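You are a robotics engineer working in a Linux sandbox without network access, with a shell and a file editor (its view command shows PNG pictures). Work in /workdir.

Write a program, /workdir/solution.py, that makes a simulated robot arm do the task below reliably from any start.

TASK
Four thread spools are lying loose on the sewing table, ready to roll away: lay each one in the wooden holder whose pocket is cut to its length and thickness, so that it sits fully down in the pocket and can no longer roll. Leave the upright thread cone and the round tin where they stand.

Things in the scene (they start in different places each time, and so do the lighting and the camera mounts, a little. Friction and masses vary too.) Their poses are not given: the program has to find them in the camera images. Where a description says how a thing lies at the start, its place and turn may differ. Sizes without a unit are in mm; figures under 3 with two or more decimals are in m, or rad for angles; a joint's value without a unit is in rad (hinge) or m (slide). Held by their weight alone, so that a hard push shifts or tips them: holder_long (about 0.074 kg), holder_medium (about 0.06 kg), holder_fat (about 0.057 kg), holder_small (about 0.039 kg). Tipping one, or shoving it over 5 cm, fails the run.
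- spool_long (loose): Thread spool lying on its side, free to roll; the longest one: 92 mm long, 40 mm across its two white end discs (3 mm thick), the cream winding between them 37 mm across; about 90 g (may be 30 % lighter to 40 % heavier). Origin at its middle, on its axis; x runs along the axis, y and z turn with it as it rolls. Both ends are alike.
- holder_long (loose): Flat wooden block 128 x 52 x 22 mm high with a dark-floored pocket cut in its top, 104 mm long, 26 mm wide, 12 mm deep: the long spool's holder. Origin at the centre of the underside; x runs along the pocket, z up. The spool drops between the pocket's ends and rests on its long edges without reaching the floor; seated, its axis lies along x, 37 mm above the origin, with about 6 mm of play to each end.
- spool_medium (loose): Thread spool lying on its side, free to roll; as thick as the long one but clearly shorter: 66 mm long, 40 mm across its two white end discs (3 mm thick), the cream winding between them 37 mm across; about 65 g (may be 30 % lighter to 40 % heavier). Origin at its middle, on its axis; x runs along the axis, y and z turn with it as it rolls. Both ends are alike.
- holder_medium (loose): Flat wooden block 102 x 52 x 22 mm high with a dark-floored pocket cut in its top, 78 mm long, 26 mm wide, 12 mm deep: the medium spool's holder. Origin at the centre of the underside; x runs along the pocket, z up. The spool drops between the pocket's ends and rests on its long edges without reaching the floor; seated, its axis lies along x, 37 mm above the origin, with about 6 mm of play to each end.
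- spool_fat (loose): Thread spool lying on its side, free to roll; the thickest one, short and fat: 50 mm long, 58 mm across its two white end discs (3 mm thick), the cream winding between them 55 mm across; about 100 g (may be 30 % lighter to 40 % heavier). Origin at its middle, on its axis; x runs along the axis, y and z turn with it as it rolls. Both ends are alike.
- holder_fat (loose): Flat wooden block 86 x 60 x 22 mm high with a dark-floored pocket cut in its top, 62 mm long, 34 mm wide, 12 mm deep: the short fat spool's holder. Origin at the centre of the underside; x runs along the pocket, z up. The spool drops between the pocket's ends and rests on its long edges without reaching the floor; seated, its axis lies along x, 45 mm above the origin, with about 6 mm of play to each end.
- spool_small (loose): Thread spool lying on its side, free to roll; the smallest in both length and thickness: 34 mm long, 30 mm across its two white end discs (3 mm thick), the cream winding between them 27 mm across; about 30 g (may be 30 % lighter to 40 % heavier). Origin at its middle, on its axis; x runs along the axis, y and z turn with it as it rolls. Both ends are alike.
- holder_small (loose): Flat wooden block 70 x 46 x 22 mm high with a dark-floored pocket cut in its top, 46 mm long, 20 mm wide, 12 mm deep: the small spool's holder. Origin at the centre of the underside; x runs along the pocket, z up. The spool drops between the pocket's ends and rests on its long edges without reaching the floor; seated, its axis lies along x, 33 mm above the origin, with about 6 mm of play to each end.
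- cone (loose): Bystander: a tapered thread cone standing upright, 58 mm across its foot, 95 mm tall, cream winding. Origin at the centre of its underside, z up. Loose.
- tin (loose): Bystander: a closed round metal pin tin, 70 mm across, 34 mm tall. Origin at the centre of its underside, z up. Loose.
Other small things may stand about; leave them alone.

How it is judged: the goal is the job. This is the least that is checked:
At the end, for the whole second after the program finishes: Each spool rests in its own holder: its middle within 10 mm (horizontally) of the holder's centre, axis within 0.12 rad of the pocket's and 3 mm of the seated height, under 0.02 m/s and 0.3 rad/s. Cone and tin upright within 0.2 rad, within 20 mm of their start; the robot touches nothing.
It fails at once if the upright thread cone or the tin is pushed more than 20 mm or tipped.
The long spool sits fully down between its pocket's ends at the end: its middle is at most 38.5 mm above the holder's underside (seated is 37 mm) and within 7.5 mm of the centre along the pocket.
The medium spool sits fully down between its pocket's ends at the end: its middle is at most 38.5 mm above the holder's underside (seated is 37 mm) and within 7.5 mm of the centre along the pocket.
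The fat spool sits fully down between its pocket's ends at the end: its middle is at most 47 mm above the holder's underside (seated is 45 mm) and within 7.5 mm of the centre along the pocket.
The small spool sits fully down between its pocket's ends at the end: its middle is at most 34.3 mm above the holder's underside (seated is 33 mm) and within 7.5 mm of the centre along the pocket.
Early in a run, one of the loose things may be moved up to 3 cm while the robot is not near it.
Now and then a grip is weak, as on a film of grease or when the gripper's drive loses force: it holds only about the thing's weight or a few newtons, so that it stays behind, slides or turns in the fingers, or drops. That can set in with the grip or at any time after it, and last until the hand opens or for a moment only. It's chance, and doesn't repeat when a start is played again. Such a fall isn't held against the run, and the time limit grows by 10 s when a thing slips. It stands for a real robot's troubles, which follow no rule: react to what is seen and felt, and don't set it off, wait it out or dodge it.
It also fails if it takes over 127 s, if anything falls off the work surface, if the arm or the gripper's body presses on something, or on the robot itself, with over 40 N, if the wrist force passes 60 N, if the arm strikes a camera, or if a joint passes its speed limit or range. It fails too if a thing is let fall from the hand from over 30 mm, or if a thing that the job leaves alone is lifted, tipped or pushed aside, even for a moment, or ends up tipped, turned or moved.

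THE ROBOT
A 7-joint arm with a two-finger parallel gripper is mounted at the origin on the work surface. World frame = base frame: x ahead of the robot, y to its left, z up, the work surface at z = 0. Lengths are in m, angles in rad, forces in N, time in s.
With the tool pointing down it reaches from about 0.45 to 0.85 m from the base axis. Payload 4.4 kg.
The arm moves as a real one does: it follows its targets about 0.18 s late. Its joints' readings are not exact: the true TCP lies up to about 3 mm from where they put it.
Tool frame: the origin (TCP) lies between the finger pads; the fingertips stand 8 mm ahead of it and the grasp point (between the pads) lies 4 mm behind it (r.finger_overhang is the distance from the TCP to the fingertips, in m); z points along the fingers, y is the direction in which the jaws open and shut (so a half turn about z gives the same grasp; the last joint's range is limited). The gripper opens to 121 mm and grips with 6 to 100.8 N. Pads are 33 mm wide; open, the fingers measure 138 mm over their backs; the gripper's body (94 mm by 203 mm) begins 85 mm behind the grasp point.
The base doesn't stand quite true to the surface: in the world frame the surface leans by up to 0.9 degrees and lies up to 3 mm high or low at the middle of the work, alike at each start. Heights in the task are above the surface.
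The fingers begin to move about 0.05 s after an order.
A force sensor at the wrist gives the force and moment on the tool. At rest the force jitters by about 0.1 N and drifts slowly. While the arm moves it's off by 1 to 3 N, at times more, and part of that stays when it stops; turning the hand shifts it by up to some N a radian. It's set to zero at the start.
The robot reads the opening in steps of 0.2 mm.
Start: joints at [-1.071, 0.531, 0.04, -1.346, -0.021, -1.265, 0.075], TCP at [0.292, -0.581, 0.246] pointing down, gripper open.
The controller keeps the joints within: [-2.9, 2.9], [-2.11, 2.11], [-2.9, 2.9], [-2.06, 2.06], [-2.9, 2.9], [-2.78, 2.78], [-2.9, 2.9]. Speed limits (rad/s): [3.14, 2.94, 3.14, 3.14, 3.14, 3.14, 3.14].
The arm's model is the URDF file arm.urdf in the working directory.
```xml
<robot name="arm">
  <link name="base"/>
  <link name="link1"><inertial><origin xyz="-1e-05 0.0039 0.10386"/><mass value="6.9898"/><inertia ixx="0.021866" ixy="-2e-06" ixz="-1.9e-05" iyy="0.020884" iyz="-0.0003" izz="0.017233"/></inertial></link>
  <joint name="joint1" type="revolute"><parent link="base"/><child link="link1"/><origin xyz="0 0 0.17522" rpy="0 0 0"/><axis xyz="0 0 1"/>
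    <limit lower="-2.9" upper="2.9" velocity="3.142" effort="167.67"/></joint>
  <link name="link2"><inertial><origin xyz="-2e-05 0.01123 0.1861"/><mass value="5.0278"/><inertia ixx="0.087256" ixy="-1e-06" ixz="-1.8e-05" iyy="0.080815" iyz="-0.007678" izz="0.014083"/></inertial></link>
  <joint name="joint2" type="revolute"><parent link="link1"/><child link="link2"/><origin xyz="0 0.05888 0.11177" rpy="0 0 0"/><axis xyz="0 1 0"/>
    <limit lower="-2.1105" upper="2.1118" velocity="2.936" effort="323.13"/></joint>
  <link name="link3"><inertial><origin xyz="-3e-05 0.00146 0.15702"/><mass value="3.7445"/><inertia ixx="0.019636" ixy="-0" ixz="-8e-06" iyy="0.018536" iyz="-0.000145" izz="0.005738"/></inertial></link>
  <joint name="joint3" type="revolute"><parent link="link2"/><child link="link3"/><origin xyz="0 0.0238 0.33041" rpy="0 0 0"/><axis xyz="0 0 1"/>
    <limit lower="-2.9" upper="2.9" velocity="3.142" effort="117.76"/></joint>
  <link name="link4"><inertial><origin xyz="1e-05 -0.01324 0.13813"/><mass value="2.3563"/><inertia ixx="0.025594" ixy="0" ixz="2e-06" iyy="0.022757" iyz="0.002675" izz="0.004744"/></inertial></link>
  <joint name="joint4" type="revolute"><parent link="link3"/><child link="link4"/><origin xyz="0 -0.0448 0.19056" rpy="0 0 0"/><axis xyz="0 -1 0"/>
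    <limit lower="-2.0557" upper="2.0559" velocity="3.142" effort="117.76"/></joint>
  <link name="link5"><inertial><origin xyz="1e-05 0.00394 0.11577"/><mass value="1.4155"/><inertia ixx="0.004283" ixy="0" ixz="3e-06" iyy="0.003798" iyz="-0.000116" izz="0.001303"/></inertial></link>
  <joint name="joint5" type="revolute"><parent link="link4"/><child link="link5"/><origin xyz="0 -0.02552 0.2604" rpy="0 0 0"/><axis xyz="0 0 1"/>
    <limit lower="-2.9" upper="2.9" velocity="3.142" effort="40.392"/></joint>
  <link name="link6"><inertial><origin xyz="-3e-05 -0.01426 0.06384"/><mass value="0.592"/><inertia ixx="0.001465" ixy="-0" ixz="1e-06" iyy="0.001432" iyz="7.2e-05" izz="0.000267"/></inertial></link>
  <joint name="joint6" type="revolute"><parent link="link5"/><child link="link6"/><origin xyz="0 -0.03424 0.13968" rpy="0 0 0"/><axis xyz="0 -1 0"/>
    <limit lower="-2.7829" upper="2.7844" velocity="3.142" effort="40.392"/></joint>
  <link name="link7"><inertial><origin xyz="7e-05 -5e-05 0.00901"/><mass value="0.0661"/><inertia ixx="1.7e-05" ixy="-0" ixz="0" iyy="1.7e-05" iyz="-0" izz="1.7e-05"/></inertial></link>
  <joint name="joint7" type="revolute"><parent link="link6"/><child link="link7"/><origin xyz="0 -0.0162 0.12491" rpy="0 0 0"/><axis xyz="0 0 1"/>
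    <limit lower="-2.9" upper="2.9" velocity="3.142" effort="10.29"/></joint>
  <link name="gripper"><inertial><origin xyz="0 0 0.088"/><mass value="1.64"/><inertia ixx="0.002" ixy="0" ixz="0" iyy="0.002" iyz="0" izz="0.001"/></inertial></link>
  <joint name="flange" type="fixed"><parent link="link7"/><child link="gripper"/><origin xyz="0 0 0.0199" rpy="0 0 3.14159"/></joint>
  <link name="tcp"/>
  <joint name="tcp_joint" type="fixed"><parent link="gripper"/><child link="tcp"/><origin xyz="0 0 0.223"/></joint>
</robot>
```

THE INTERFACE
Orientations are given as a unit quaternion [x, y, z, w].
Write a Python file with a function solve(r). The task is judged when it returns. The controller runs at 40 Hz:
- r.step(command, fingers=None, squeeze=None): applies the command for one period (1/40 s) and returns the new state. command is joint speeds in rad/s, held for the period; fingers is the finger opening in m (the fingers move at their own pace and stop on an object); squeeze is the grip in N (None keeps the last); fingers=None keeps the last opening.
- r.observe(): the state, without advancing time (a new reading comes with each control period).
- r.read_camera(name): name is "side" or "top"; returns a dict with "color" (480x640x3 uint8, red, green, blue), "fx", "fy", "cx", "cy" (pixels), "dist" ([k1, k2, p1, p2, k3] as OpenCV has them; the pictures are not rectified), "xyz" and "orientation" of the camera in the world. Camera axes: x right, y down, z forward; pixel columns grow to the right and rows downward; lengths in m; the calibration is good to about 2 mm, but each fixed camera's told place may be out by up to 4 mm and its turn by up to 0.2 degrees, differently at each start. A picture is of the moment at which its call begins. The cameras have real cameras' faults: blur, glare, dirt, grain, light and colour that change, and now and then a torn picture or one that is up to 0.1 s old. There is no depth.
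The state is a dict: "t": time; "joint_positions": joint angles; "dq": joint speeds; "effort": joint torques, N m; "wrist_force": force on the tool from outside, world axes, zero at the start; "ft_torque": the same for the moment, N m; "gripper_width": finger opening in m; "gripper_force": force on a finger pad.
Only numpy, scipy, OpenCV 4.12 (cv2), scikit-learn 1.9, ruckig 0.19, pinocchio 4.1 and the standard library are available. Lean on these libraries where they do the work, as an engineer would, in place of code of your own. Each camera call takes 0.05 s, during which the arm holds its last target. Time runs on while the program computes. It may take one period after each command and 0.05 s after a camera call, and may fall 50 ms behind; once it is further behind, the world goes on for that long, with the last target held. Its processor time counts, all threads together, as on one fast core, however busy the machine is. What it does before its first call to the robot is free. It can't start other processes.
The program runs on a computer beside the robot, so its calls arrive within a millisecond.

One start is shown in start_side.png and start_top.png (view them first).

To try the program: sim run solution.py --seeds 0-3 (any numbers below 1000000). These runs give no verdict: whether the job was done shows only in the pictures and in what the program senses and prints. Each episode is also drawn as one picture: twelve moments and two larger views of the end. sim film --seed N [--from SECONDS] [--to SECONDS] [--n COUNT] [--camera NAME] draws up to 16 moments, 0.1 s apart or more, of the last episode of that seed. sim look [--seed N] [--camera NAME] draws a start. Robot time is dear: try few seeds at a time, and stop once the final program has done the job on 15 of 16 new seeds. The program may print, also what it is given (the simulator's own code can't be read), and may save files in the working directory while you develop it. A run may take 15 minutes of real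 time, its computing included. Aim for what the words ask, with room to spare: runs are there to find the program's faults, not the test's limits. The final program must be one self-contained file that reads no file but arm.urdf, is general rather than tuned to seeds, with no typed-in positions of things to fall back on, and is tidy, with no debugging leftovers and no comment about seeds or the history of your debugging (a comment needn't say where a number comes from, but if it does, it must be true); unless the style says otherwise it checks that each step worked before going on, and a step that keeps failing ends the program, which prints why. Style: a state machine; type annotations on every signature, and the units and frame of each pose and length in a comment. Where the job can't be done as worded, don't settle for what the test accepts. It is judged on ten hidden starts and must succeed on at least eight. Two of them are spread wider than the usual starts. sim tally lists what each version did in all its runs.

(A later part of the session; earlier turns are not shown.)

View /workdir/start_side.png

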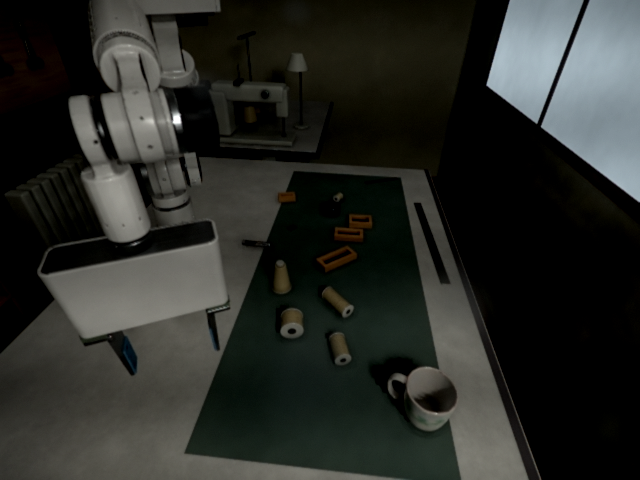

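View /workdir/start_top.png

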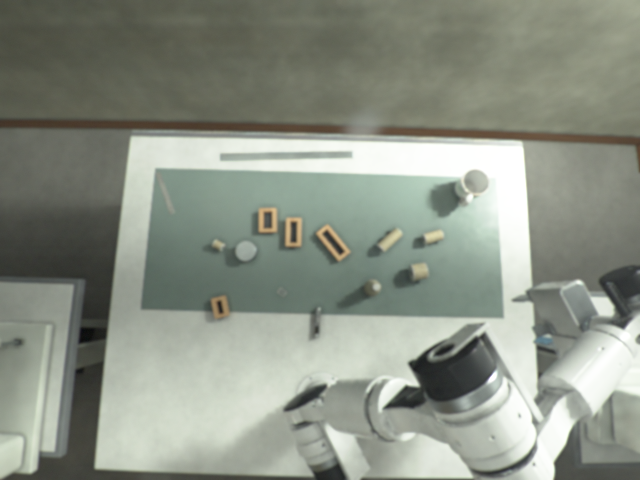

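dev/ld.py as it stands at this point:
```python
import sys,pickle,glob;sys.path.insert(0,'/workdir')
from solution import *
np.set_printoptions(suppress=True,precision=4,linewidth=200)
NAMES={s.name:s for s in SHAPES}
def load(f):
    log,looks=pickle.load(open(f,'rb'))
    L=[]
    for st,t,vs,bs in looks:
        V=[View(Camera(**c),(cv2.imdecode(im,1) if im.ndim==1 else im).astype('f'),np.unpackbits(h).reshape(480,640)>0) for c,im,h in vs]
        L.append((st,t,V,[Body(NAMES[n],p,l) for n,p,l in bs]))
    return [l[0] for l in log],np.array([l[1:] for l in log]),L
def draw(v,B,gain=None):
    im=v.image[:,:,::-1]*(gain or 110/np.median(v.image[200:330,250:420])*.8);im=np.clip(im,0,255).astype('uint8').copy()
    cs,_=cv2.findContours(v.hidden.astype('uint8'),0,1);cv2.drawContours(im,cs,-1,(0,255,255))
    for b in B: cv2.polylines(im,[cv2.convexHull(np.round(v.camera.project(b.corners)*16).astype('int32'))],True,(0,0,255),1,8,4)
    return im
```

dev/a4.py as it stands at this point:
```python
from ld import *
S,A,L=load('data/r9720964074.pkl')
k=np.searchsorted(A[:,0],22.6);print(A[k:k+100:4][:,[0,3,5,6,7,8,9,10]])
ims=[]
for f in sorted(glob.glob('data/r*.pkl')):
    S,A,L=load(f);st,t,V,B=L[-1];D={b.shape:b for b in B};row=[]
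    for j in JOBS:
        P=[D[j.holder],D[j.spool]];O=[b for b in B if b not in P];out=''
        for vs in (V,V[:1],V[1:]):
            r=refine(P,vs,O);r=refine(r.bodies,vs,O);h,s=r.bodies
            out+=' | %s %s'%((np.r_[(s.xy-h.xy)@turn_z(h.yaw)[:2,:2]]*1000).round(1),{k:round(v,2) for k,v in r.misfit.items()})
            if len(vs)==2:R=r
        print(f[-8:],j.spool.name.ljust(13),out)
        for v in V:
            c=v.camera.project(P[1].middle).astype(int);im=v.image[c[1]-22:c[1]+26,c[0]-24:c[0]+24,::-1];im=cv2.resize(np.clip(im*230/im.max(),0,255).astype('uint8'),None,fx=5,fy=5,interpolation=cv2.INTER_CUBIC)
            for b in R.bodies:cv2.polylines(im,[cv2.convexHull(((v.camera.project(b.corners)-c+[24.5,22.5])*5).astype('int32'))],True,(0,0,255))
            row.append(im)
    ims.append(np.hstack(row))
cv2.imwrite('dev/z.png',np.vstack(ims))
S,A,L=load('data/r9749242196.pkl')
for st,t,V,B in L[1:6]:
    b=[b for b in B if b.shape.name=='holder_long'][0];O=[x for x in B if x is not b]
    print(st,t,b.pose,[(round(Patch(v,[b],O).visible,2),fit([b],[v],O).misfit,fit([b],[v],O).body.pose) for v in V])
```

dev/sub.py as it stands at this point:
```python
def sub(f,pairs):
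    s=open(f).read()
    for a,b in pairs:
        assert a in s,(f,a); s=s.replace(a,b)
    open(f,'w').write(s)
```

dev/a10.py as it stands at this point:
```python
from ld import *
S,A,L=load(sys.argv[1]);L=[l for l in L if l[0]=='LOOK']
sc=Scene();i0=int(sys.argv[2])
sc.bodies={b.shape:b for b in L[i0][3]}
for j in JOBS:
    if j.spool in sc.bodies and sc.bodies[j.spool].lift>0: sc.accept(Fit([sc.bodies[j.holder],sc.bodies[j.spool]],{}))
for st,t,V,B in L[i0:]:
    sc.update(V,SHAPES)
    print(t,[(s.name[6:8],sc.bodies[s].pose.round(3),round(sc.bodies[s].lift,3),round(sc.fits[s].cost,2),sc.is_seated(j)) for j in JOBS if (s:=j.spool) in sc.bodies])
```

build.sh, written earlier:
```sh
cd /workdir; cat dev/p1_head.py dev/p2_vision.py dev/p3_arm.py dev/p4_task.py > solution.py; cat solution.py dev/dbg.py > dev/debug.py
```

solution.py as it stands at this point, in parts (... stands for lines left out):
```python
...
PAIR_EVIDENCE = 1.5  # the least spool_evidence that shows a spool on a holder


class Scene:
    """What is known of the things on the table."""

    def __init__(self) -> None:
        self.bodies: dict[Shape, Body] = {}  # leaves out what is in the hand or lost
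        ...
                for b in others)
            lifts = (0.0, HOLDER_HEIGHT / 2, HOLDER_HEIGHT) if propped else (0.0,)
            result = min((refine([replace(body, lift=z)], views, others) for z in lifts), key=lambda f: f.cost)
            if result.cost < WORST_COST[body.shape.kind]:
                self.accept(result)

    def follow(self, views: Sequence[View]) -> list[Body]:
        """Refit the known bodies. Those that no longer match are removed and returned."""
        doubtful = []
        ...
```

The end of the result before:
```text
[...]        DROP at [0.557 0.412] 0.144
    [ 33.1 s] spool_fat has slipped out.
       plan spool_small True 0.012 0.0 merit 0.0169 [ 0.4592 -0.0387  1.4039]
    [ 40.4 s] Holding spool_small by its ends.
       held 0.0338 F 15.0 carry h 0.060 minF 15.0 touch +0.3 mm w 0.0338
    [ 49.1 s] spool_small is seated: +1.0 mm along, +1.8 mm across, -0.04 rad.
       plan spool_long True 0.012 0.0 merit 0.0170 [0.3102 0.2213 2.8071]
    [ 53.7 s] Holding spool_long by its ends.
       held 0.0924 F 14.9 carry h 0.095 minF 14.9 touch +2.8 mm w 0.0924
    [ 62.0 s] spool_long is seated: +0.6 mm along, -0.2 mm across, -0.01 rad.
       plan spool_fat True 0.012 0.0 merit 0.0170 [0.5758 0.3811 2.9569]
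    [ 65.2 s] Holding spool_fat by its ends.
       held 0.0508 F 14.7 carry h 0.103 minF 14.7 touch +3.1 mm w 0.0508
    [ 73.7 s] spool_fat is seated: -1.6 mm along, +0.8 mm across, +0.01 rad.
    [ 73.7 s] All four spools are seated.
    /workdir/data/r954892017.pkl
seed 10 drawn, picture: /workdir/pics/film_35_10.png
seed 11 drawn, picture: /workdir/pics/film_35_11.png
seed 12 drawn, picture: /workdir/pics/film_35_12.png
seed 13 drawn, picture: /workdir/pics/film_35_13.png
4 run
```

```bash
cd /workdir; cat > dev/a4.py <<'E'
from ld import *
S,A,L=load('data/r952866916.pkl')
k=np.searchsorted(A[:,0],64.2)
for i in range(k,k+150,3): print(S[i],A[i,[0,3,5,6,7,8,9,10]])
print([(b.shape.name,b.pose,b.lift) for b in L[-3][3] if 'fat' in b.shape.name])
E
python dev/a4.py; sim film --seed 11 --from 63.5 --to 68.5 --n 12 --camera side
```

```text
GRASP [64.2083  0.051   0.0575 -0.3141  0.0617 -0.5452  0.074   0.    ]
GRASP [64.2833  0.051   0.0536 -0.4702 -0.0631 -0.1501  0.074   0.    ]
GRASP [64.3583  0.051   0.0525 -0.3767 -0.0099  0.2164  0.074   0.    ]
GRASP [64.4333  0.051   0.0523 -0.354   0.0734  0.3621  0.074   0.    ]
GRASP [64.5083  0.051   0.0522 -0.3804  0.101   0.4378  0.074   0.    ]
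GRASP [64.5833  0.051   0.0521 -0.2562  0.0808  0.2495  0.0674  0.    ]
GRASP [64.6583  0.051   0.0518  0.2571  0.2854  0.6675  0.0561  0.0064]
GRASP [64.7333  0.051   0.0516 -0.8341  0.0906  3.9674  0.0499 15.002 ]
CARRY [64.8083  0.051   0.0516 -0.5978  0.1061  4.8876  0.0499 15.0033]
CARRY [64.8833  0.0526  0.0516 -0.7004  0.0715  5.6989  0.0499 15.004 ]
CARRY [64.9583  0.0594  0.0516  0.2477  0.1552  3.8266  0.0499 15.004 ]
CARRY [65.0333  0.0717  0.0529 -0.7856  0.2856 -1.9936  0.0499 14.995 ]
CARRY [65.1083  0.0861  0.0586 -1.0076  0.4242 -2.5929  0.0499 14.9946]
CARRY [65.1833  0.0983  0.0693 -0.3985 -0.4816 -1.451   0.0499 14.9952]
CARRY [65.2583  0.1047  0.0821 -0.4512 -0.3229 -0.2818  0.0499 14.9946]
CARRY [65.3333  0.1062  0.0934 -0.0452 -0.2448  0.7468  0.0499 14.995 ]
CARRY [65.4083  0.1062  0.1007  0.2678 -0.0354  1.1093  0.0499 14.9958]
CARRY [65.4833  0.1062  0.104  -0.2985 -0.5118  0.3376  0.0499 14.9946]
CARRY [65.5583  0.1062  0.1049 -0.7171 -1.7677 -0.4735  0.0499 14.995 ]
CARRY [65.6333  0.1062  0.1053  0.3982 -1.3323 -0.148   0.0499 14.9947]
CARRY [65.7083  0.1062  0.1054 -0.2377 -0.8538 -0.4043  0.0499 14.9947]
CARRY [65.7833  0.1062  0.1055 -0.3665 -0.053  -0.7177  0.0499 14.9948]
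CARRY [65.8583  0.1062  0.1056 -0.0098  0.9695 -0.3154  0.0499 14.995 ]
CARRY [65.9333  0.1062  0.1058 -0.1527  1.1823 -0.4135  0.0499 14.9952]
CARRY [66.0083  0.1062  0.1059 -0.555   1.0711 -0.5112  0.0499 14.9949]
SEAT [66.3833  0.1062  0.1061 -0.4605 -0.065  -0.4906  0.0499 14.9947]
SEAT [66.4583  0.1046  0.1061 -0.5704 -0.0927 -0.4331  0.0499 14.9951]
SEAT [66.5333  0.098   0.106  -0.6747 -0.1839 -0.1557  0.0499 14.9953]
SEAT [66.6083  0.0873  0.1041 -0.148  -0.266   0.9215  0.0499 14.9947]
SEAT [66.6833  0.0764  0.0984  0.0425 -0.0028  0.1877  0.0499 14.9951]
SEAT [66.7583  0.0694  0.0894 -0.2347 -0.0348 -0.4922  0.0499 14.995 ]
SEAT [66.8333  0.0675  0.0797  0.0236  0.1331 -1.5007  0.0499 14.9946]
SEAT [66.9083  0.0675  0.0726 -0.2845 -0.0007 -1.6851  0.0499 14.9946]
SEAT [66.9833  0.0675  0.0692 -0.5297 -0.0784 -0.6951  0.0499 14.9948]
SEAT [67.0583  0.0675  0.0683 -0.5107 -0.607   0.9648  0.0499 14.9946]
SEAT [67.1333  0.0675  0.0682 -0.4718 -0.1421  0.6594  0.0499 14.9948]
SEAT [67.2083  0.0675  0.0681 -0.5409 -0.3431  0.7051  0.0499 14.9945]
SEAT [67.2833  0.0674  0.0681 -0.645  -0.4924  1.0147  0.0499 14.9946]
SEAT [67.3583  0.0662  0.068  -0.5939 -0.5894  1.2864  0.0499 14.9947]
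SEAT [67.4333  0.064   0.0677 -0.6615 -0.9748  3.8719  0.0499 14.9949]
RELEASE [67.5083  0.0677  0.0671 -0.5016 -1.7837  8.1876  0.0499 15.0026]
RELEASE [67.5833  0.0677  0.0669 -0.6082  0.0912  0.2747  0.0565  0.    ]
RELEASE [67.6583  0.0677  0.0669 -0.3809  0.0399  0.5824  0.0608  0.    ]
RELEASE [67.7333  0.0677  0.0669 -0.4947 -0.073   0.3179  0.0617  0.    ]
PARK [67.8083  0.0679  0.0669 -0.4671 -0.0301  0.4786  0.062   0.    ]
PARK [67.8833  0.0708  0.0671 -0.1982 -0.0684  0.153   0.062   0.    ]
PARK [67.9583  0.0798  0.0679 -0.0283  0.0283 -0.646   0.062   0.    ]
PARK [68.0333  0.0951  0.0716 -0.2121  0.1986 -1.365   0.062   0.    ]
PARK [68.1083  0.1134  0.08   -0.2857  0.1734 -0.8416  0.062   0.    ]
PARK [68.1833  0.1307  0.0933 -0.3748 -0.2269 -1.0565  0.062   0.    ]
[('spool_fat', array([0.5703, 0.0309, 3.4026]), 0.022), ('holder_fat', array([0.5513, 0.0887, 0.1995]), 0.0)]
picture: /workdir/pics/part_0_11.png
```

View /workdir/pics/part_0_11.png

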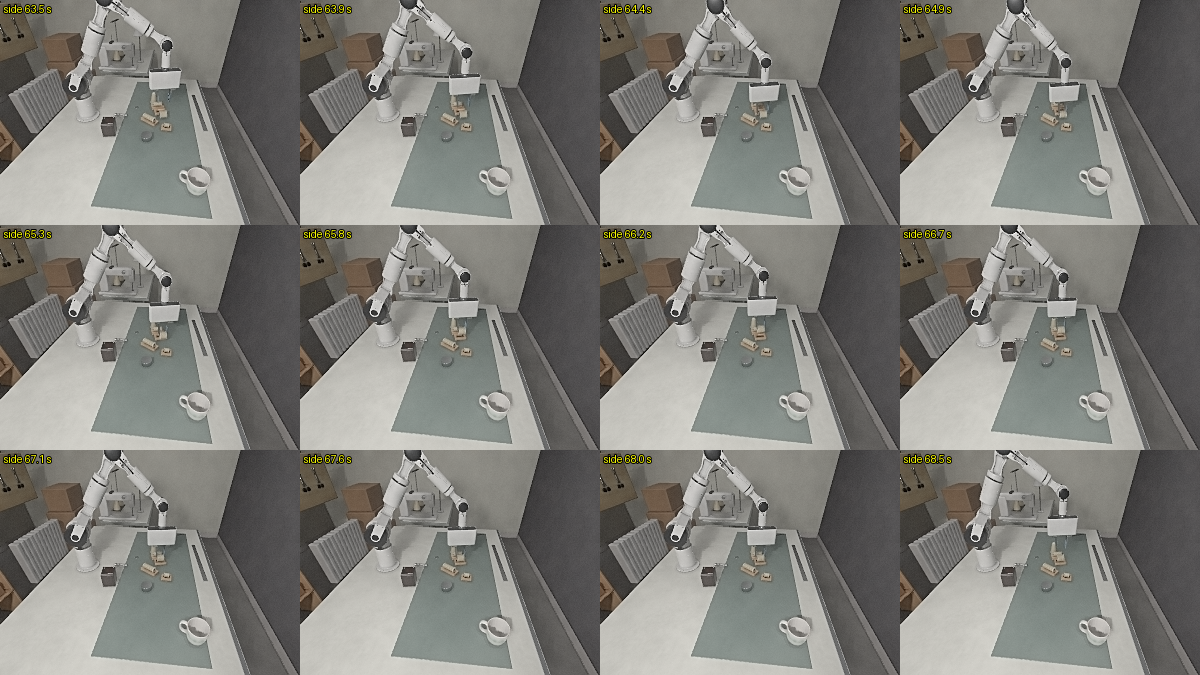

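```bash
cd /workdir; python - <<'E'
import sys;sys.path.insert(0,'dev')
from sub import sub
s=open('dev/p4_task.py').read()
a=s.index("            propped = ");b=s.index("            if result.cost < WORST_COST[body.shape.kind]:\n                self.accept(result)\n\n    def follow(")
s=s[:a]+'''            result = refine([body], views, others)
            if body.shape.kind == "spool":
                result = refine([replace(result.body, lift=resting_lift(result.body, others))], views, others)
'''+s[b:]
s=s.replace('''

class Scene:''','''

def resting_lift(spool: Body, others: Sequence[Body]) -> float:
    """How far (m) holders under a spool's two halves keep its middle off the surface."""
    points = np.vstack([np.zeros((0, 3)), *(b.skyline for b in others if b.shape.kind == "holder")])
    along, across = ((points[:, :2] - spool.xy) @ turn_z(spool.yaw)[:2, :2]).T  # m, the spool's body frame
    radius, slack = spool.shape.width / 2, 0.003  # m; a smaller overlap is taken for a touch
    under = (np.abs(across) + slack < radius) & (np.abs(along) + slack < spool.shape.length / 2)
    lifts = HOLDER_HEIGHT - radius + np.sqrt(radius**2 - (np.abs(across[under]) + slack)**2)
    return float(np.mean([lifts[side * along[under] > 0].max(initial=0.0) for side in (-1, 1)]))


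class Scene:''')
open('dev/p4_task.py','w').write(s)
E
sh dev/build.sh; python dev/a10.py data/r952866916.pkl 2 | head -3 | cut -c1-330;  python dev/a10.py data/old/r365520420.pkl 2 | head -3| cut -c1-330; sed -n '/- vision$/,$p' solution.py | sed -n '1,400p'
```

```bash
cd /workdir; sed -n '/- planning$/,$p' solution.py; awk 'length>120' solution.py
```

```text
26.0667 [('lo', array([ 0.568, -0.419,  0.835]), 0.0, 0.08, False), ('me', array([0.523, 0.159, 0.286]), np.float64(0.017), 0.07, True), ('fa', array([ 0.551, -0.283,  2.528]), 0.0, 0.14, False), ('sm', array([0.604, 0.306, 0.344]), 0.0, 0.07, False)]
35.8833 [('lo', array([ 0.568, -0.419,  0.835]), 0.0, 0.08, False), ('me', array([0.523, 0.159, 0.286]), np.float64(0.017), 0.07, True), ('fa', array([0.574, 0.03 , 3.325]), 0.0, 0.07, False), ('sm', array([0.604, 0.306, 0.344]), 0.0, 0.07, False)]
48.6333 [('lo', array([ 0.568, -0.419,  0.835]), 0.0, 0.13, False), ('me', array([0.523, 0.157, 0.261]), np.float64(0.017), 0.09, True), ('fa', array([0.574, 0.03 , 3.325]), 0.0, 0.08, False), ('sm', array([ 0.603, -0.097,  3.081]), 0.019, 0.1, True)]
25.8333 [('lo', array([ 0.49 , -0.392,  0.674]), 0.0, 0.09, False), ('me', array([0.523, 0.159, 0.273]), np.float64(0.017), 0.07, True), ('fa', array([ 0.551, -0.283,  2.535]), 0.0, 0.12, False), ('sm', array([0.604, 0.306, 0.355]), 0.0, 0.08, False)]
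39.025 [('lo', array([ 0.49 , -0.392,  0.674]), 0.0, 0.05, False), ('me', array([0.523, 0.159, 0.273]), np.float64(0.017), 0.07, True), ('fa', array([0.56 , 0.107, 0.228]), 0.015, 0.09, False), ('sm', array([0.604, 0.306, 0.355]), 0.0, 0.05, False)]
51.375 [('lo', array([ 0.49 , -0.392,  0.674]), 0.0, 0.11, False), ('me', array([0.52 , 0.162, 0.313]), np.float64(0.017), 0.12, True), ('fa', array([0.56 , 0.113, 0.295]), 0.015, 0.13, False), ('sm', array([ 0.602, -0.094,  3.028]), 0.019, 0.1, True)]
# -------------------------------------------------------------------- vision

CAMERAS = ("top", "side")
BLUR = {"top": 1.0, "side": 0.65}  # px
SUPERSAMPLE = 4
REACH = (0.35, 0.84)  # m from the base axis: where the hand can work, and so where things are sought
MAP_STEP = 0.004  # m per cell of the plan-view maps
MAP_X = np.arange(0.20, 0.98, MAP_STEP)  # m, table frame; the maps cover the arm's reach
MAP_Y = np.arange(-0.76, 0.76, MAP_STEP)
MAP_XY = np.stack(np.meshgrid(MAP_X, MAP_Y, indexing="ij"), -1)
BRIGHTNESS_WEIGHT = 0.2  # against colour, which shadows leave alone
FAINT = 0.012  # contrast, as a share of the backdrop's brightness, that counts for nothing
WORST_COST = {"holder": 0.4, "spool": 0.27, "cone": 0.45, "tin": 0.5}  # a fit that costs more is no sighting
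STRANGER_HEIGHT = 0.11  # m, assumed for things that the task doesn't describe
MIN_VISIBLE = 0.3  # share of a body that a camera must see to be of use
QUARTER_TURN = np.array([0.0, 0.0, np.pi / 2])  # m, m, rad
FIT_STEP = np.array([0.001, 0.001, 0.03])  # m, m, rad


@dataclass(frozen=True)
class Camera:
    name: str
    focal: Array  # px
    centre: Array  # px
    dist: Array  # OpenCV's coefficients
    rotation: Array  # camera axes in the table frame
    position: Array  # m, table frame

    def project(self, points: Array) -> Array:
        """Pixels (column, row) of points (m, table frame)."""
        local = (points - self.position) @ self.rotation
        x, y = local[..., 0] / local[..., 2], local[..., 1] / local[..., 2]
        k1, k2, p1, p2, k3 = self.dist
        r2 = x * x + y * y
        gain = 1 + r2 * (k1 + r2 * (k2 + r2 * k3))
        return np.stack([x * gain + 2 * p1 * x * y + p2 * (r2 + 2 * x * x),
                         y * gain + 2 * p2 * x * y + p1 * (r2 + 2 * y * y)], -1) * self.focal + self.centre

    def on_surface(self, pixels: Array) -> Array:
        """Points (x, y in m, table frame) of the surface seen at pixels (N x 2)."""
        matrix = np.array([[self.focal[0], 0, self.centre[0]], [0, self.focal[1], self.centre[1]], [0, 0, 1]])
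        flat = cv2.undistortPoints(pixels.astype(float)[:, None], matrix, self.dist)[:, 0]
        rays = np.column_stack([flat, np.ones(len(flat))]) @ self.rotation.T
        return self.position[:2] - rays[:, :2] * self.position[2] / np.minimum(rays[:, 2:], -1e-3)


@dataclass(frozen=True, eq=False)
class View:
    camera: Camera
    image: Array  # float RGB
    hidden: Array  # true at the pixels that the arm covers

    def plan(self, height: float) -> Array:
        """The image resampled on the map's grid at a height (m) over the surface."""
        points = np.dstack([MAP_XY, np.full(MAP_XY.shape[:2], height)])
        return cv2.remap(self.image, self.camera.project(points).astype(np.float32), None,
                         cv2.INTER_LINEAR, borderMode=cv2.BORDER_REPLICATE)

    @cached_property
    def backdrop(self) -> Array:
        """Map of the bare surface's colour, from running ranks along y, as the mat's long edges run.

        The things are all redder than the mat, so its tint is taken from the less red cells.
        """
        coarse = cv2.resize(self.plan(0.0), (len(MAP_Y) // 4, len(MAP_X)), interpolation=cv2.INTER_AREA) + 8
        parts = np.dstack([coarse.mean(-1), coarse[..., 1:] / coarse[..., :1]])
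        padded = np.pad(parts, ((0, 0), (12, 12), (0, 0)), mode="reflect")
        ranked = np.sort(np.lib.stride_tricks.sliding_window_view(padded, 25, axis=1), -1)
        tint = np.dstack([np.ones_like(coarse[..., 0]), ranked[..., 1:, 17]])
        return cv2.resize(tint / tint.mean(-1, keepdims=True) * ranked[..., :1, 12] - 8, (len(MAP_Y), len(MAP_X)))

    def backdrop_at(self, pixels: Array) -> Array:
        """The bare surface's colour at pixels (N x 2)."""
        cells = (self.camera.on_surface(pixels) - [MAP_X[0], MAP_Y[0]]) / MAP_STEP
        return cv2.remap(self.backdrop, cells[:, None, ::-1].astype(np.float32), None,
                         cv2.INTER_LINEAR, borderMode=cv2.BORDER_REPLICATE)[:, 0]


def opponent(colour: Array, backdrop: Array) -> Array:
    """Red against blue, red against green and brightness; the first two are zero on shaded backdrop."""
    tint = (backdrop + 8) / (backdrop + 8).mean(-1, keepdims=True)
    even = (colour + 8) / tint
    return np.stack([even[..., 0] - even[..., 2], even[..., 0] - even[..., 1],
                     BRIGHTNESS_WEIGHT * even.mean(-1)], -1)


def silhouette(bodies: Iterable[Body], camera: Camera, origin: Array, size: Array, margin: int) -> Array:
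    """Mask of the bodies, grown by margin, in the image patch at origin (all px)."""
    mask = np.zeros(size[::-1], np.uint8)
    for body in bodies:
        hull = cv2.convexHull(np.round(16 * (camera.project(body.corners) - origin)).astype(np.int32))
        cv2.fillConvexPoly(mask, hull, 1, shift=4)
    return cv2.dilate(mask, cv2.getStructuringElement(cv2.MORPH_ELLIPSE, (2 * margin + 1,) * 2)) > 0


class Patch:
    """The pixels around some bodies in one view, against which poses of those bodies are scored.

    The bodies are drawn face by face; their colours and the backdrop's come from linear least
    squares, so that only their geometry needs to be known.
    """

    def __init__(self, view: View, bodies: Sequence[Body], others: Sequence[Body], margin: int = 4) -> None:
        self.camera = camera = view.camera
        outline = camera.project(np.vstack([b.corners for b in bodies]))
        limit = np.array(view.image.shape[1::-1])
        self.origin = np.clip(np.floor(outline.min(0)).astype(int) - margin - 2, 0, limit - 2)  # px
        self.size = np.clip(np.ceil(outline.max(0)).astype(int) + margin + 3, self.origin + 2, limit) - self.origin
        crop = np.s_[self.origin[1]:self.origin[1] + self.size[1], self.origin[0]:self.origin[0] + self.size[0]]
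        near = [o for o in others if np.linalg.norm(o.xy - bodies[0].xy) < 0.35]
        blocked = view.hidden[crop] | silhouette(near, camera, self.origin, self.size, 2)
        own = silhouette(bodies, camera, self.origin, self.size, 0)
        self.visible = (own & ~blocked).sum() / max(own.sum(), 1)
        self.used = silhouette(bodies, camera, self.origin, self.size, margin) & ~blocked
        if self.visible < MIN_VISIBLE:
            return
        pixels = np.argwhere(self.used)[:, ::-1] + self.origin
        backdrop = view.backdrop_at(pixels)
        self.target = opponent(view.image[crop][self.used], np.median(backdrop, 0)).astype(float)
        if len(bodies) > 1:  # one body shades the other: take colour relative to brightness
            self.target[:, :2] *= 1.5 / (self.target[:, 2:] / np.median(self.target[:, 2]) + 0.5)
        shade = backdrop.mean(1)
        self.ground = np.column_stack([np.ones(len(pixels)), (pixels - pixels.mean(0)) / 20,
                                       (shade - shade.mean()) / (shade.mean() + 8)])
        self.floor = len(pixels) * (FAINT * (shade.mean() + 8))**2
        self.scale = np.sqrt(np.sum(self.unexplained(self.ground)[0]**2) + self.floor)
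        rows, columns = np.indices(self.size[::-1] * SUPERSAMPLE) // SUPERSAMPLE
        self.cells = (rows * self.size[0] + columns).ravel()

    def unexplained(self, basis: Array) -> tuple[Array, Array]:
        """What is left of the pixels after the best mix of the basis images, and that mix."""
        colours = np.linalg.solve(basis.T @ basis + 0.02 * np.eye(basis.shape[1]), basis.T @ self.target)
        return self.target - basis @ colours, colours

    def basis(self, bodies: Sequence[Body]) -> Array:
        """One column per unknown colour: its share in each pixel. Later bodies cover earlier ones."""
        canvas = np.zeros(self.size[::-1] * SUPERSAMPLE, np.uint8)
        paints, column = [], 0
        width = sum(b.shape.paints.shape[1] for b in bodies) + 1
        for body in bodies:
            shape = body.shape
            eye = (self.camera.position - [*body.xy, body.lift]) @ turn_z(body.yaw)  # m, body frame
            facing = np.flatnonzero(((eye - shape.corners[shape.starts[:-1]]) * shape.normals).sum(1) > 0)
            layers = shape.layers[facing] * (np.sign(eye[0]) if shape.kind == "spool" else 1)
            points = (self.camera.project(body.corners) - self.origin + 0.5) * SUPERSAMPLE - 0.5
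            points = np.round(16 * points).astype(np.int32)
            for i in facing[np.argsort(layers, kind="stable")]:
                paints.append(np.zeros(width))
                paints[-1][column:column + shape.paints.shape[1]] = shape.paints[i]
                cv2.fillConvexPoly(canvas, points[shape.starts[i]:shape.starts[i + 1]], len(paints), shift=4)
            column += shape.paints.shape[1]
        table = np.array([np.eye(width)[-1], *paints], np.float32) / SUPERSAMPLE**2
        counts = np.bincount(self.cells * len(table) + canvas.ravel(), minlength=self.used.size * len(table))
        shares = (counts.astype(np.float32).reshape(-1, len(table)) @ table).reshape(*self.used.shape, width)
        shares = cv2.GaussianBlur(shares, (7, 7), BLUR[self.camera.name])[self.used]
        return np.hstack([shares[:, :-1], shares[:, -1:] * self.ground])

    def residual(self, bodies: Sequence[Body]) -> Array:
        """Pixel errors, scaled so that bare backdrop alone would leave a norm of 1."""
        return self.unexplained(self.basis(bodies))[0].ravel() / self.scale

    def misfit(self, bodies: Sequence[Body]) -> float:
        """Share of the patch's contrast that the bodies don't explain: 0 is perfect, 1 is no match."""
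        return float(np.sum(self.residual(bodies)**2) + self.floor / self.scale**2)


@dataclass(frozen=True)
class Fit:
    bodies: Sequence[Body]
    misfit: dict[str, float]  # by camera, for those that could see the bodies

    @property
    def body(self) -> Body:
        return self.bodies[-1]

    @property
    def cost(self) -> float:
        """Both cameras' misfits in one figure; the side camera is the one more often dark or blocked."""
        return self.misfit.get("top", 0.5) + 0.3 * min(self.misfit.get("side", 0.2), 0.6)


def fit(bodies: Sequence[Body], views: Sequence[View], others: Sequence[Body],
        doubt: dict[str, float] | None = None) -> Fit:
    """Adjust the bodies' poses until their drawings match the views best.

    doubt holds earlier misfits by camera; a camera counts the less, the greater its misfit was.
    """
    patches = [p for p in (Patch(v, bodies, others) for v in views) if p.visible >= MIN_VISIBLE]
    if not patches:
        return Fit(bodies, {})
    weights = [(0.02 + (doubt or {}).get(p.camera.name, 0.0))**-0.5 for p in patches]
    free = np.array([[True, True, not b.shape.is_round] for b in bodies])
    start = np.full(free.sum(), 5.0)  # in FIT_STEPs; its size sets the solver's first trust region

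    def placed(x: Array) -> list[Body]:
        steps = np.zeros(free.shape)
        steps[free] = x - start
        return [b.moved(s * FIT_STEP) for b, s in zip(bodies, steps)]

    def residual(x: Array) -> Array:
        return np.concatenate([p.residual(placed(x)) * w for p, w in zip(patches, weights)])

    def jacobian(x: Array) -> Array:
        return optimize.approx_fprime(x - 0.5, residual, 1.0)

    best = placed(optimize.least_squares(residual, start, jacobian, max_nfev=6, ftol=3e-3).x)
    return Fit(best, {p.camera.name: p.misfit(best) for p in patches})


def refine(bodies: Sequence[Body], views: Sequence[View], others: Sequence[Body]) -> Fit:
    """Fit again and again, with the patches renewed, until the poses stay put."""
    result = fit(bodies, views, others)
    for _ in range(3):
        before, result = result, fit(result.bodies, views, others, result.misfit)
        if max(np.linalg.norm(a.xy - b.xy) for a, b in zip(before.bodies, result.bodies)) < 0.001:
            break
    return result


def template(shape: Shape, yaw: float) -> tuple[Array, Array]:
    """The shape's coloured part in plan view on the map's grid, and the area to compare it over."""
    half = np.array([shape.length, shape.width]) / 2  # m
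    if shape.kind == "spool":
        half -= [DISC_THICKNESS, WINDING_INSET]
    margin = 0.012  # m
    reach = int((np.hypot(*half) + margin) / MAP_STEP)
    grid = (np.moveaxis(np.indices((2 * reach + 1,) * 2), 0, -1) - reach) * MAP_STEP
    local = np.abs(grid @ turn_z(yaw)[:2, :2])

    def soft(outside: Array) -> Array:
        return np.clip(0.5 - outside / 0.010, 0, 1)

    outside = np.linalg.norm(local, axis=-1) - half[0] if shape.is_round else (local - half).max(-1)
    picture = soft(outside)
    if shape.kind == "holder":
        picture = picture - soft((local - np.array(shape.pocket) / 2).max(-1))
    area = outside < margin
    picture = (picture - picture[area].mean()) * area
    return (picture / np.linalg.norm(picture)).astype(np.float32), area.astype(np.float32)


def candidates(shape: Shape, contrast: Array, allowed: Array, count: int) -> list[Body]:
    """The best matches of the shape's template in a contrast map, within the allowed cells."""
    yaws = [0.0] if shape.is_round else np.arange(12) * np.pi / 12
    scores = []
    for yaw in yaws:
        picture, area = template(shape, yaw)
        spread = cv2.filter2D(contrast**2, -1, area) - cv2.filter2D(contrast, -1, area)**2 / area.sum()
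        scores.append(cv2.filter2D(contrast, -1, picture) / np.sqrt(np.abs(spread) + area.sum() * 0.015**2))
    best = np.max(scores, 0) * allowed
    found = []
    for _ in range(count):
        cell = np.unravel_index(best.argmax(), best.shape)
        if best[cell] < 0.4:
            break
        found.append(Body(shape, np.array([*MAP_XY[cell], yaws[np.argmax([s[cell] for s in scores])]])))
        best[np.linalg.norm(MAP_XY - MAP_XY[cell], axis=-1) < 0.045] = 0
    return found


def contrast_maps(view: View) -> Array:
    """Opponent colours in plan view, relative to the bare surface."""
    level = view.backdrop.mean(-1, keepdims=True) + 8
    return (opponent(view.plan(HOLDER_HEIGHT), view.backdrop) / level).astype(np.float32)


def overlap(a: Body, b: Body) -> bool:
    """Whether two bodies stand too close together to be separate things."""
    def spine(body: Body) -> Array:
        half = max(body.shape.length - body.shape.width, 0) / 2
        return body.xy + np.linspace(-half, half, 5)[:, None] * heading(body.yaw)

    gap = np.linalg.norm(spine(a)[:, None] - spine(b), axis=-1).min()
    return bool(gap < 0.3 * (a.shape.width + b.shape.width))


def appraise(guess: Body, top: View, side: View, others: Sequence[Body]) -> Fit:
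    """Fit a guess in each camera separately; the pose is the top camera's."""
    first = fit([guess], [top], others)
    if first.misfit.get("top", 1.0) > 0.35:
        return Fit(first.bodies, {"top": first.misfit.get("top", 1.0), "side": 1.0})
    return Fit(first.bodies, first.misfit | refine(first.bodies, [side], others).misfit)


def assign(options: Sequence[Sequence[Fit]], worst: float) -> list[Fit]:
    """The cheapest choice of one fit per shape with no overlaps; leaving a shape out costs worst."""
    shortlists = [[*sorted(fits, key=lambda f: f.cost)[:4], None] for fits in options]
    choices = [[f for f in choice if f] for choice in itertools.product(*shortlists)]
    choices.sort(key=lambda choice: sum(f.cost - worst for f in choice))
    return next(c for c in choices if not any(overlap(a.body, b.body) for a, b in itertools.combinations(c, 2)))


def search(shapes: Sequence[Shape], top: View, side: View, known: Sequence[Body]) -> dict[Shape, Fit]:
    """Find shapes anywhere within reach, clear of the known bodies. Those not found are left out."""
    contrast = contrast_maps(top)
    radius = np.linalg.norm(MAP_XY, axis=-1)
    found: dict[Shape, Fit] = {}
    for kind in ("holder", "spool", "cone", "tin"):
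        taken = [*known, *(f.body for f in found.values())]
        allowed = (radius > REACH[0] + (0.0 if kind == "spool" else 0.035)) & (radius < REACH[1])
        for body in taken:
            local = np.abs((MAP_XY - body.xy) @ turn_z(body.yaw)[:2, :2])
            allowed &= (local > np.array([body.shape.length, body.shape.width]) / 2 + 0.006).any(-1)
        maps = [contrast[..., 1].copy(), contrast[..., 2].copy()] if kind == "tin" else [contrast[..., :2].mean(-1)]
        options = []
        for shape in (s for s in shapes if s.kind == kind):
            guesses = [g for m in maps for g in candidates(shape, m, allowed, 6 if kind == "spool" else 4)]
            if shape.is_stubby:
                guesses += [g.moved(QUARTER_TURN) for g in guesses]
            options.append([appraise(g, top, side, taken) for g in guesses])
        found |= {f.body.shape: f for f in assign(options, WORST_COST[kind])}
    return found


def spool_evidence(pair: Fit, views: Sequence[View], others: Sequence[Body]) -> float:
    """How many times better a fitted (holder, spool) pair explains the views than the empty holder."""
    patches = [p for p in (Patch(v, pair.bodies, others) for v in views) if p.visible >= MIN_VISIBLE]
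    gains = [p.misfit(pair.bodies[:1]) / p.misfit(pair.bodies) for p in patches]
    return float(np.prod(gains)**(1 / max(len(gains), 1)))


def find_strangers(top: View, known: Sequence[Body]) -> Array:
    """Points (m, table frame) on whatever else stands about, at the height allowed for such things."""
    contrast = contrast_maps(top)
    odd = (contrast[..., 1] > 0.06) | (contrast[..., 2] < 0.3 * BRIGHTNESS_WEIGHT)
    explained = top.hidden | silhouette(known, top.camera, np.zeros(2), np.array(top.hidden.shape[::-1]), 5)
    odd &= replace(top, image=explained.astype(np.float32)).plan(HOLDER_HEIGHT) == 0
    points = MAP_XY[ndimage.binary_opening(odd, np.ones((4, 4)))][::3]
    return np.column_stack([points, np.full(len(points), STRANGER_HEIGHT)])


@dataclass(frozen=True)
class Calibration:
    """Corrections to the cameras' told poses, and the lie of the surface; all in the world frame.

    values: shift (m) and turn (rad) of the top camera, the same of the side camera, then the
    surface's height (m) in the middle of the map and its slopes along x and y.
    """
    values: Array = field(default_factory=lambda: np.zeros(15))

    @cached_property
    def table(self) -> pin.SE3:
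        """The table frame in the world frame."""
        height, along_x, along_y = self.values[12:]
        return pin.SE3(pin.exp3(np.array([along_y, -along_x, 0.0])),
                       np.array([0.0, 0.0, height - along_x * MAP_X.mean()]))

    def camera(self, name: str, told: dict[str, Any]) -> Camera:
        """The corrected camera, from what read_camera tells of it."""
        shift, turn = self.values[:12].reshape(2, 2, 3)[CAMERAS.index(name)]
        pose = self.table.actInv(pin.SE3(pin.exp3(turn) @ Rotation.from_quat(told["orientation"]).as_matrix(),
                                         told["xyz"] + shift))
        return Camera(name, np.array([told["fx"], told["fy"]]), np.array([told["cx"], told["cy"]]),
                      np.array(told["dist"], float), pose.rotation.copy(), pose.translation.copy())


def calibrate(bodies: Sequence[Body], views: Sequence[View], told: dict[str, dict[str, Any]]) -> Calibration:
    """Bundle adjustment: make both cameras agree on the spools and holders, which share one plane."""
    spread = np.array(2 * (3 * [0.002] + 3 * [0.0018]) + [0.002, 0.008, 0.008])  # as Calibration.values
    marks, pixels, noise = [], [], []
    for body in (b for b in bodies if not b.shape.is_round):
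        fits = [refine([body], [v], [b for b in bodies if b is not body]) for v in views]
        misfit = max(f.misfit.get(v.camera.name, 1.0) for f, v in zip(fits, views))
        if misfit < 0.3:
            marks.append(body.middle)
            pixels.append([v.camera.project(f.body.middle) for f, v in zip(fits, views)])
            noise.append(0.15 + 2 * misfit)  # px
    if not marks:
        return Calibration()

    def residual(x: Array) -> Array:
        guess = Calibration(x[:15] * spread)
        points = marks + np.pad(x[15:].reshape(-1, 2) / 1000, ((0, 0), (0, 1)))
        drawn = np.stack([guess.camera(name, told[name]).project(points) for name in CAMERAS], 1)
        return np.concatenate([x[:15], ((drawn - pixels) / np.array(noise)[:, None, None]).ravel()])

    best = optimize.least_squares(residual, np.zeros(15 + 2 * len(marks)), loss="soft_l1", f_scale=2, ftol=1e-4)
    return Calibration(best.x[:15] * spread)


# ------------------------------------------------------------------- the arm

PERIOD = 1 / 40  # s
JOINT_SPEED_CAP = 2.6  # rad/s
JOINT_RANGE = np.array([2.9, 2.11, 2.9, 2.06, 2.9, 2.78, 2.9])  # rad, either way
# A "station" is where the downward-pointing tool is, in the table frame:
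# (azimuth rad, radius m, TCP height m, yaw of tool x less the azimuth rad).
FREE_SPEED = np.array([1.3, 0.40, 0.35, 1.5])  # a station's units per s
LADEN_SPEED = np.array([0.55, 0.25, 0.22, 1.3])
ACCELERATION = np.array([2.5, 1.2, 1.2, 4.0])  # a station's units per s^2
SWING_SPEED, SWING_ACCELERATION = 1.1, 3.0  # rad/s and rad/s^2 of joint 3
WRIST_TURN = 1.9  # rad, the most yaw that a station may have either way
UPRIGHT_RADIUS = 0.395  # m; nearer the base axis the elbow's swing alone doesn't do
WRIST_LENGTH = 0.368  # m from joint 6 to the TCP
FINGERTIP = 0.008  # m ahead of the TCP
FULL_OPENING = 0.121  # m
SQUEEZE = 15.0  # N
TOUCH_FORCE = 2.0  # N

Path = Callable[[float], Array]  # progress from 0 to 1 -> station
```

```text
# ------------------------------------------------------------------ planning

TRAVEL_HEIGHT = 0.15  # m, TCP over the surface; clears everything that stands on it
PARK_STATIONS = (np.array([-1.3, 0.6, 0.2, 0.0]), np.array([1.2, 0.6, 0.2, 0.0]))  # clear of both views
CARRIAGE_SETBACK = 0.078  # m from the TCP back to the fingers' carriages
BODY_SETBACK = 0.089  # m from the TCP back to the gripper's body
RELEASE_GAP = 0.006  # m that each finger backs off from a seated spool


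@dataclass(frozen=True)
class Grip:
    job: Job
    by_ends: bool  # the jaws close on the end discs, which centres the spool lengthwise
    gap: float  # m between each finger and the spool before closing
    shift: float  # m from the spool's middle to the TCP, along tool x
    rise: float  # m from the spool's lowest point up to the TCP

    @property
    def span(self) -> float:
        """The spool's size between the jaws (m)."""
        return self.job.spool.length if self.by_ends else self.job.spool.width

    @property
    def opening(self) -> float:
        """m, on the way down to the spool."""
        return min(self.span + 2 * self.gap, FULL_OPENING)

    def matches(self, opening: float) -> bool:
        """Whether the fingers' opening (m) is that of this grip; from the side it may be on the winding."""
        return self.span - (0 if self.by_ends else 2 * WINDING_INSET) - 0.002 < opening < self.span + 0.002

    def tool_pose(self, pose: Array) -> Array:
        """The TCP's pose when the spool has the given one (m, m, rad; table frame)."""
        yaw = pose[2] + (np.pi / 2 if self.by_ends else 0.0)
        return np.array([*pose[:2] + self.shift * heading(yaw), yaw])


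def hand_clearance(points: Array, pose: Array, height: float, opening: float) -> float:
    """Least distance (m, negative inside) from skyline points to the hand on its way down.

    The hand ends at a TCP pose and height (table frame), with the given opening (m).
    """
    local = np.abs((points[:, :2] - pose[:2]) @ turn_z(pose[2])[:2, :2])
    parts = np.array([[0.0165, opening / 2 + 0.010, height - FINGERTIP],  # m: half sizes, underside
                      [0.020, opening / 2 + 0.045, height + CARRIAGE_SETBACK],
                      [0.047, 0.1015, height + BODY_SETBACK]])
    apart = np.dstack([local[:, None] - parts[:, :2], parts[:, 2] - points[:, 2:]])
    return float((np.linalg.norm(np.maximum(apart, 0), axis=-1) + np.minimum(apart.max(-1), 0)).min(initial=1.0))


def plan_grip(job: Job, scene: Scene) -> tuple[float, Grip] | None:
    """The grip with the most room at both the spool and its holder, and its merit (m); None if none fits."""
    spool, holder = scene.bodies.get(job.spool), scene.bodies.get(job.holder)
    if not all(b and REACH[0] < np.linalg.norm(b.xy) < REACH[1] for b in (spool, holder)):
        return None
    if scene.group(job.holder)[-1] not in (job.holder, job.spool):
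        return None
    at_spool, at_holder = scene.obstacles(*scene.group(job.spool)), scene.obstacles(job.spool, job.holder)
    rise = max(job.spool.width / 2, FINGERTIP + 0.010 + tool_lean(np.linalg.norm(spool.xy)) * FULL_OPENING / 2)
    options = []
    for by_ends, gap, shift in itertools.product((True, False), (0.012, 0.009, 0.006, 0.004), (0.0, 0.008, -0.008)):
        grip = Grip(job, by_ends, gap, shift, rise)
        pick = (grip.tool_pose(spool.pose), spool.lift + rise, grip.opening)
        place = (grip.tool_pose(holder.pose), job.seat_lift + rise, grip.span + 2 * RELEASE_GAP)
        room = min(hand_clearance(at_spool, *pick), hand_clearance(at_holder, *place))
        near_stranger = min(hand_clearance(scene.strangers, *where) for where in (pick, place)) < 0.003
        if room > 0:
            merit = min(room, gap) + 0.05 * min(room, 0.02) + 0.004 * by_ends - 0.4 * abs(shift)
            options.append((merit - 0.006 * near_stranger, grip))
    return max(options, key=lambda option: option[0], default=None)


def plan_carry(start: Array, goal: Array, grip: Grip, scene: Scene) -> Path:
    """A level path between two stations.

    In case the spool slips out, it keeps low, wide of the bystanders and well within reach.
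    """
    points = np.vstack([scene.obstacles(), scene.strangers])
    bystanders = np.array([b.xy for b in scene.others() if b.shape.is_round]).reshape(-1, 2)
    spool_reach = np.hypot(grip.span / 2 + 0.010, grip.job.spool.length / 2 if not grip.by_ends else 0.03)  # m
    options = []
    for bulge in (0.0, 0.05, -0.05, 0.10, -0.10, 0.15, -0.15, 0.20):
        stations = np.array([arc(start, goal, bulge)(s) for s in np.linspace(0, 1, 40)])
        if bulge and not 0.44 < stations[20, 1] < 0.76:
            continue
        track = np.array([station_xy(s) for s in stations])
        distance = spatial.distance.cdist(points[:, :2], track).min(1)
        height = 0.02 + max(points[distance < spool_reach + 0.035, 2].max(initial=HOLDER_HEIGHT) + grip.rise,
                            points[distance < 0.13, 2].max(initial=0.0) - CARRIAGE_SETBACK)
        strides = np.linalg.norm(np.diff(track, axis=0), axis=1)
        exposed = spatial.distance.cdist(track[1:], bystanders).min(1, initial=1.0) < 0.09
        exposed |= np.abs(stations[1:, 1] - np.mean(REACH)) > 0.13
        options.append((strides.sum() + 3 * strides[exposed].sum() + 3 * height, height, bulge))
    _, height, bulge = min(options)
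    return arc(np.array([*start[:2], height, start[3]]), np.array([*goal[:2], height, goal[3]]), bulge)


# --------------------------------------------------------- the state machine

MAX_ATTEMPTS = 4  # per spool
MAX_LOOKS = 4  # in a row, without finding everything or without getting further
LAST_START = 116.0  # s; an attempt begun later would not end in time


class State(Enum):
    SURVEY = auto()
    PARK = auto()
    LOOK = auto()
    CHOOSE = auto()
    APPROACH = auto()
    GRASP = auto()
    CARRY = auto()
    SEAT = auto()
    RELEASE = auto()
    RECOVER = auto()
    DONE = auto()
    FAILED = auto()


class Task:
    """Each state is a method that does one step, checks it and returns the next state."""

    def __init__(self, robot: Any) -> None:
        self.arm = Arm(robot)
        self.scene = Scene()
        self.grip: Grip | None = None
        self.held: float | None = None  # m, the fingers' opening while they hold a spool
        self.released: Array | None = None  # the spool's pose as the arm had it when it last let go
        self.offset = np.zeros(2)  # m, table frame: where the arm finds a point less where the cameras do
        self.offset_cov = 0.0025**2 * np.eye(2)  # m^2
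        self.attempts = {job.spool: 0 for job in JOBS}
        self.written_off: list[Shape] = []  # not found from either side
        self.looks = 0  # since the fingers last opened or closed
        self.doubted: Array | None = None  # m, table frame: where something last seemed to have moved from

    def run(self) -> None:
        state = State.SURVEY
        while state not in (State.DONE, State.FAILED):
            state = getattr(self, state.name.lower())()

    def say(self, text: str) -> None:
        print(f"[{self.arm.robot.observe()['t']:5.1f} s] {text}")

    def give_up(self, reason: str) -> State:
        self.say(f"Giving up: {reason}.")
        return State.FAILED

    def holding(self) -> bool:
        return self.held is None or self.arm.opening > self.held - 0.004

    def station_for(self, pose: Array, height: float) -> Array:
        """The station at a TCP height (m) that puts the gripped spool over a pose seen by the cameras."""
        tool = self.grip.tool_pose(pose)
        return self.arm.station_at(tool[:2] + self.offset, height, tool[2])

    def survey(self) -> State:
        """Find the things, and calibrate the cameras on them."""
        views = self.arm.look(5)
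        self.scene.bodies = {shape: f.body for shape, f in search(SHAPES, *views, []).items()}
        calibration = calibrate(self.scene.others(), views, self.arm.told)
        self.arm.use(calibration)
        return State.LOOK

    def park(self) -> State:
        """Clear the cameras' views: to the nearer side, or to the other one if that didn't do."""
        self.arm.go_vertically(max(self.arm.station[2], TRAVEL_HEIGHT))
        by_distance = sorted(PARK_STATIONS, key=lambda s: abs(s[0] - self.arm.station[0]))
        goal = by_distance[self.looks == 2]
        self.arm.follow(arc(self.arm.station, goal), FREE_SPEED if self.held is None else LADEN_SPEED)
        self.arm.settle(0.03)
        return State.LOOK if self.holding() else State.RECOVER

    def look(self) -> State:
        """Bring the scene up to date, and check the last placement."""
        self.looks += 1
        wanted = [s for s in SHAPES if self.held is None or s is not self.grip.job.spool]
        self.scene.update(self.arm.look(5), wanted)
        if self.released is not None:
            self.review_placement()
        missing = [s for s in wanted if s not in self.scene.bodies and s not in self.written_off]
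        if missing:
            self.say(f"Can't see {', '.join(s.name for s in missing)}.")
            if self.looks < 3:
                return State.PARK
            self.written_off += missing
        return State.CHOOSE if self.held is None else State.CARRY

    def review_placement(self) -> None:
        """Learn the arm's offset from where the spool came to lie (a Kalman update along its axis)."""
        job, released, self.released = self.grip.job, self.released, None
        if self.scene.support.get(job.spool) is not job.holder:
            self.say(f"{job.spool.name} is not on its holder.")
            return
        along, across, yaw = self.scene.seat_error(job)
        self.say(f"{job.spool.name} is {'seated' if self.scene.is_seated(job) else 'not seated'}: "
                 f"{1000 * along:+.1f} mm along, {1000 * across:+.1f} mm across, {yaw:+.2f} rad.")
        axis = heading(released[2])
        surprise = axis @ (released[:2] - self.scene.bodies[job.spool].xy - self.offset)  # m
        if self.grip.by_ends and abs(surprise) < 0.012:
            gain = self.offset_cov @ axis / (axis @ self.offset_cov @ axis + 0.001**2)
            self.offset = self.offset + gain * surprise
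            self.offset_cov = self.offset_cov - np.outer(gain, axis @ self.offset_cov) + 0.001**2 * np.eye(2)

    def choose(self) -> State:
        """Pick the unseated spool that has been tried least and has the most room."""
        jobs = [job for job in JOBS if not self.scene.is_seated(job)]
        if not jobs:
            self.say("All four spools are seated.")
            return State.DONE
        names = ", ".join(job.spool.name for job in jobs)
        if self.arm.robot.observe()["t"] > LAST_START:
            return self.give_up(f"no time left for {names}")
        jobs = [job for job in jobs if self.attempts[job.spool] < MAX_ATTEMPTS]
        if not jobs:
            return self.give_up(f"{names} not seated after {MAX_ATTEMPTS} attempts")
        plans = [plan for plan in (plan_grip(job, self.scene) for job in jobs) if plan]
        if not plans:
            return State.PARK if self.looks < MAX_LOOKS else self.give_up(f"can't find or get at {names}")
        _, self.grip = max(plans, key=lambda plan: plan[0] - self.attempts[plan[1].job.spool])
        return State.APPROACH

    def disturbed(self, shape: Shape) -> bool:
        """Whether the shape seems to have moved since the last look.

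        The hand spoils this view, so a doubt is overruled if a clear look has since found no change.
        """
        xy = self.scene.bodies[shape].xy
        if self.doubted is not None and np.linalg.norm(xy - self.doubted) < 0.003:
            return False
        moved = self.scene.has_moved(shape, self.arm.look(3))
        if moved:
            self.doubted = xy
            self.say(f"{shape.name} may have moved.")
        return moved

    def approach(self) -> State:
        """Hover over the spool with the fingers ready, and check that it is still there."""
        if self.looks > MAX_LOOKS:
            return self.give_up(f"{self.grip.job.spool.name} keeps moving")
        self.arm.command(self.arm.station, self.grip.opening)
        self.arm.go(self.station_for(self.scene.bodies[self.grip.job.spool].pose, TRAVEL_HEIGHT))
        self.arm.settle(0.01)
        return State.PARK if self.disturbed(self.grip.job.spool) else State.GRASP

    def grasp(self) -> State:
        """Go down and close the fingers; their opening must be the spool's size."""
        spool = self.scene.bodies[self.grip.job.spool]
        self.attempts[spool.shape] += 1
        self.looks = 0
        rest = self.arm.state["wrist_force"]  # N
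        if not self.arm.go_vertically(spool.lift + self.grip.rise, LADEN_SPEED,
                                      lambda: np.linalg.norm(self.arm.state["wrist_force"] - rest) < 10):
            self.say(f"The hand met something on its way down to {spool.shape.name}.")
            return State.PARK
        self.arm.settle()
        self.arm.set_fingers(0.0)
        for shape in self.scene.group(spool.shape):
            self.scene.fits.pop(shape, None)
        self.scene.remove(spool.shape)
        crosswise = replace(self.grip, by_ends=not self.grip.by_ends)
        grips = [g for g in (self.grip, crosswise) if g.matches(self.arm.opening)]
        if not grips:
            self.say(f"The fingers closed to {1000 * self.arm.opening:.1f} mm, which doesn't fit {spool.shape.name}.")
            return State.RECOVER
        self.grip, self.held = grips[0], self.arm.opening
        self.say(f"Holding {spool.shape.name} by its {'ends' if self.grip.by_ends else 'sides'}.")
        return State.CARRY

    def carry(self) -> State:
        """Take the spool to over its holder, and check that the holder is still there."""
        job = self.grip.job
        path = plan_carry(self.arm.station, self.station_for(self.scene.bodies[job.holder].pose, 0.0),
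                          self.grip, self.scene)
        if not (self.arm.go_vertically(path(0.0)[2], LADEN_SPEED, self.holding)
                and self.arm.follow(path, LADEN_SPEED, self.holding)):
            return State.RECOVER
        self.arm.settle(0.01)
        return State.PARK if self.disturbed(job.holder) else State.SEAT

    def seat(self) -> State:
        """Lower the spool until the holder is felt to bear it."""
        job = self.grip.job
        seated = job.seat_lift + self.grip.rise  # m, TCP height
        if not self.arm.go_vertically(seated + 0.022, LADEN_SPEED, self.holding):
            return State.RECOVER
        self.arm.settle()
        if self.arm.feel_down(seated, seated - 0.008, self.holding):
            return State.RELEASE
        if not self.holding():
            return State.RECOVER
        self.say(f"{job.holder.name} was not felt.")
        return State.RELEASE

    def release(self) -> State:
        """Let go; the next look shows whether the spool is seated."""
        job, station = self.grip.job, self.arm.station
        holder = self.scene.bodies[job.holder]
        shift = self.grip.tool_pose(holder.pose)[:2] - holder.xy  # m
        self.released = np.array([*station_xy(station) - shift, holder.yaw])
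        self.arm.set_fingers(self.held + 2 * RELEASE_GAP)
        self.held, self.looks = None, 0
        self.scene.accept(Fit([holder, Body(job.spool, holder.pose, job.seat_lift)], {}))
        return State.PARK

    def recover(self) -> State:
        """The spool isn't held as it should be: open up, and look for it anew."""
        if self.held is not None:
            self.say(f"{self.grip.job.spool.name} has slipped out.")
        self.arm.set_fingers(self.grip.opening)
        self.held, self.looks = None, 0
        return State.PARK


def solve(r: Any) -> None:
    Task(r).run()
```

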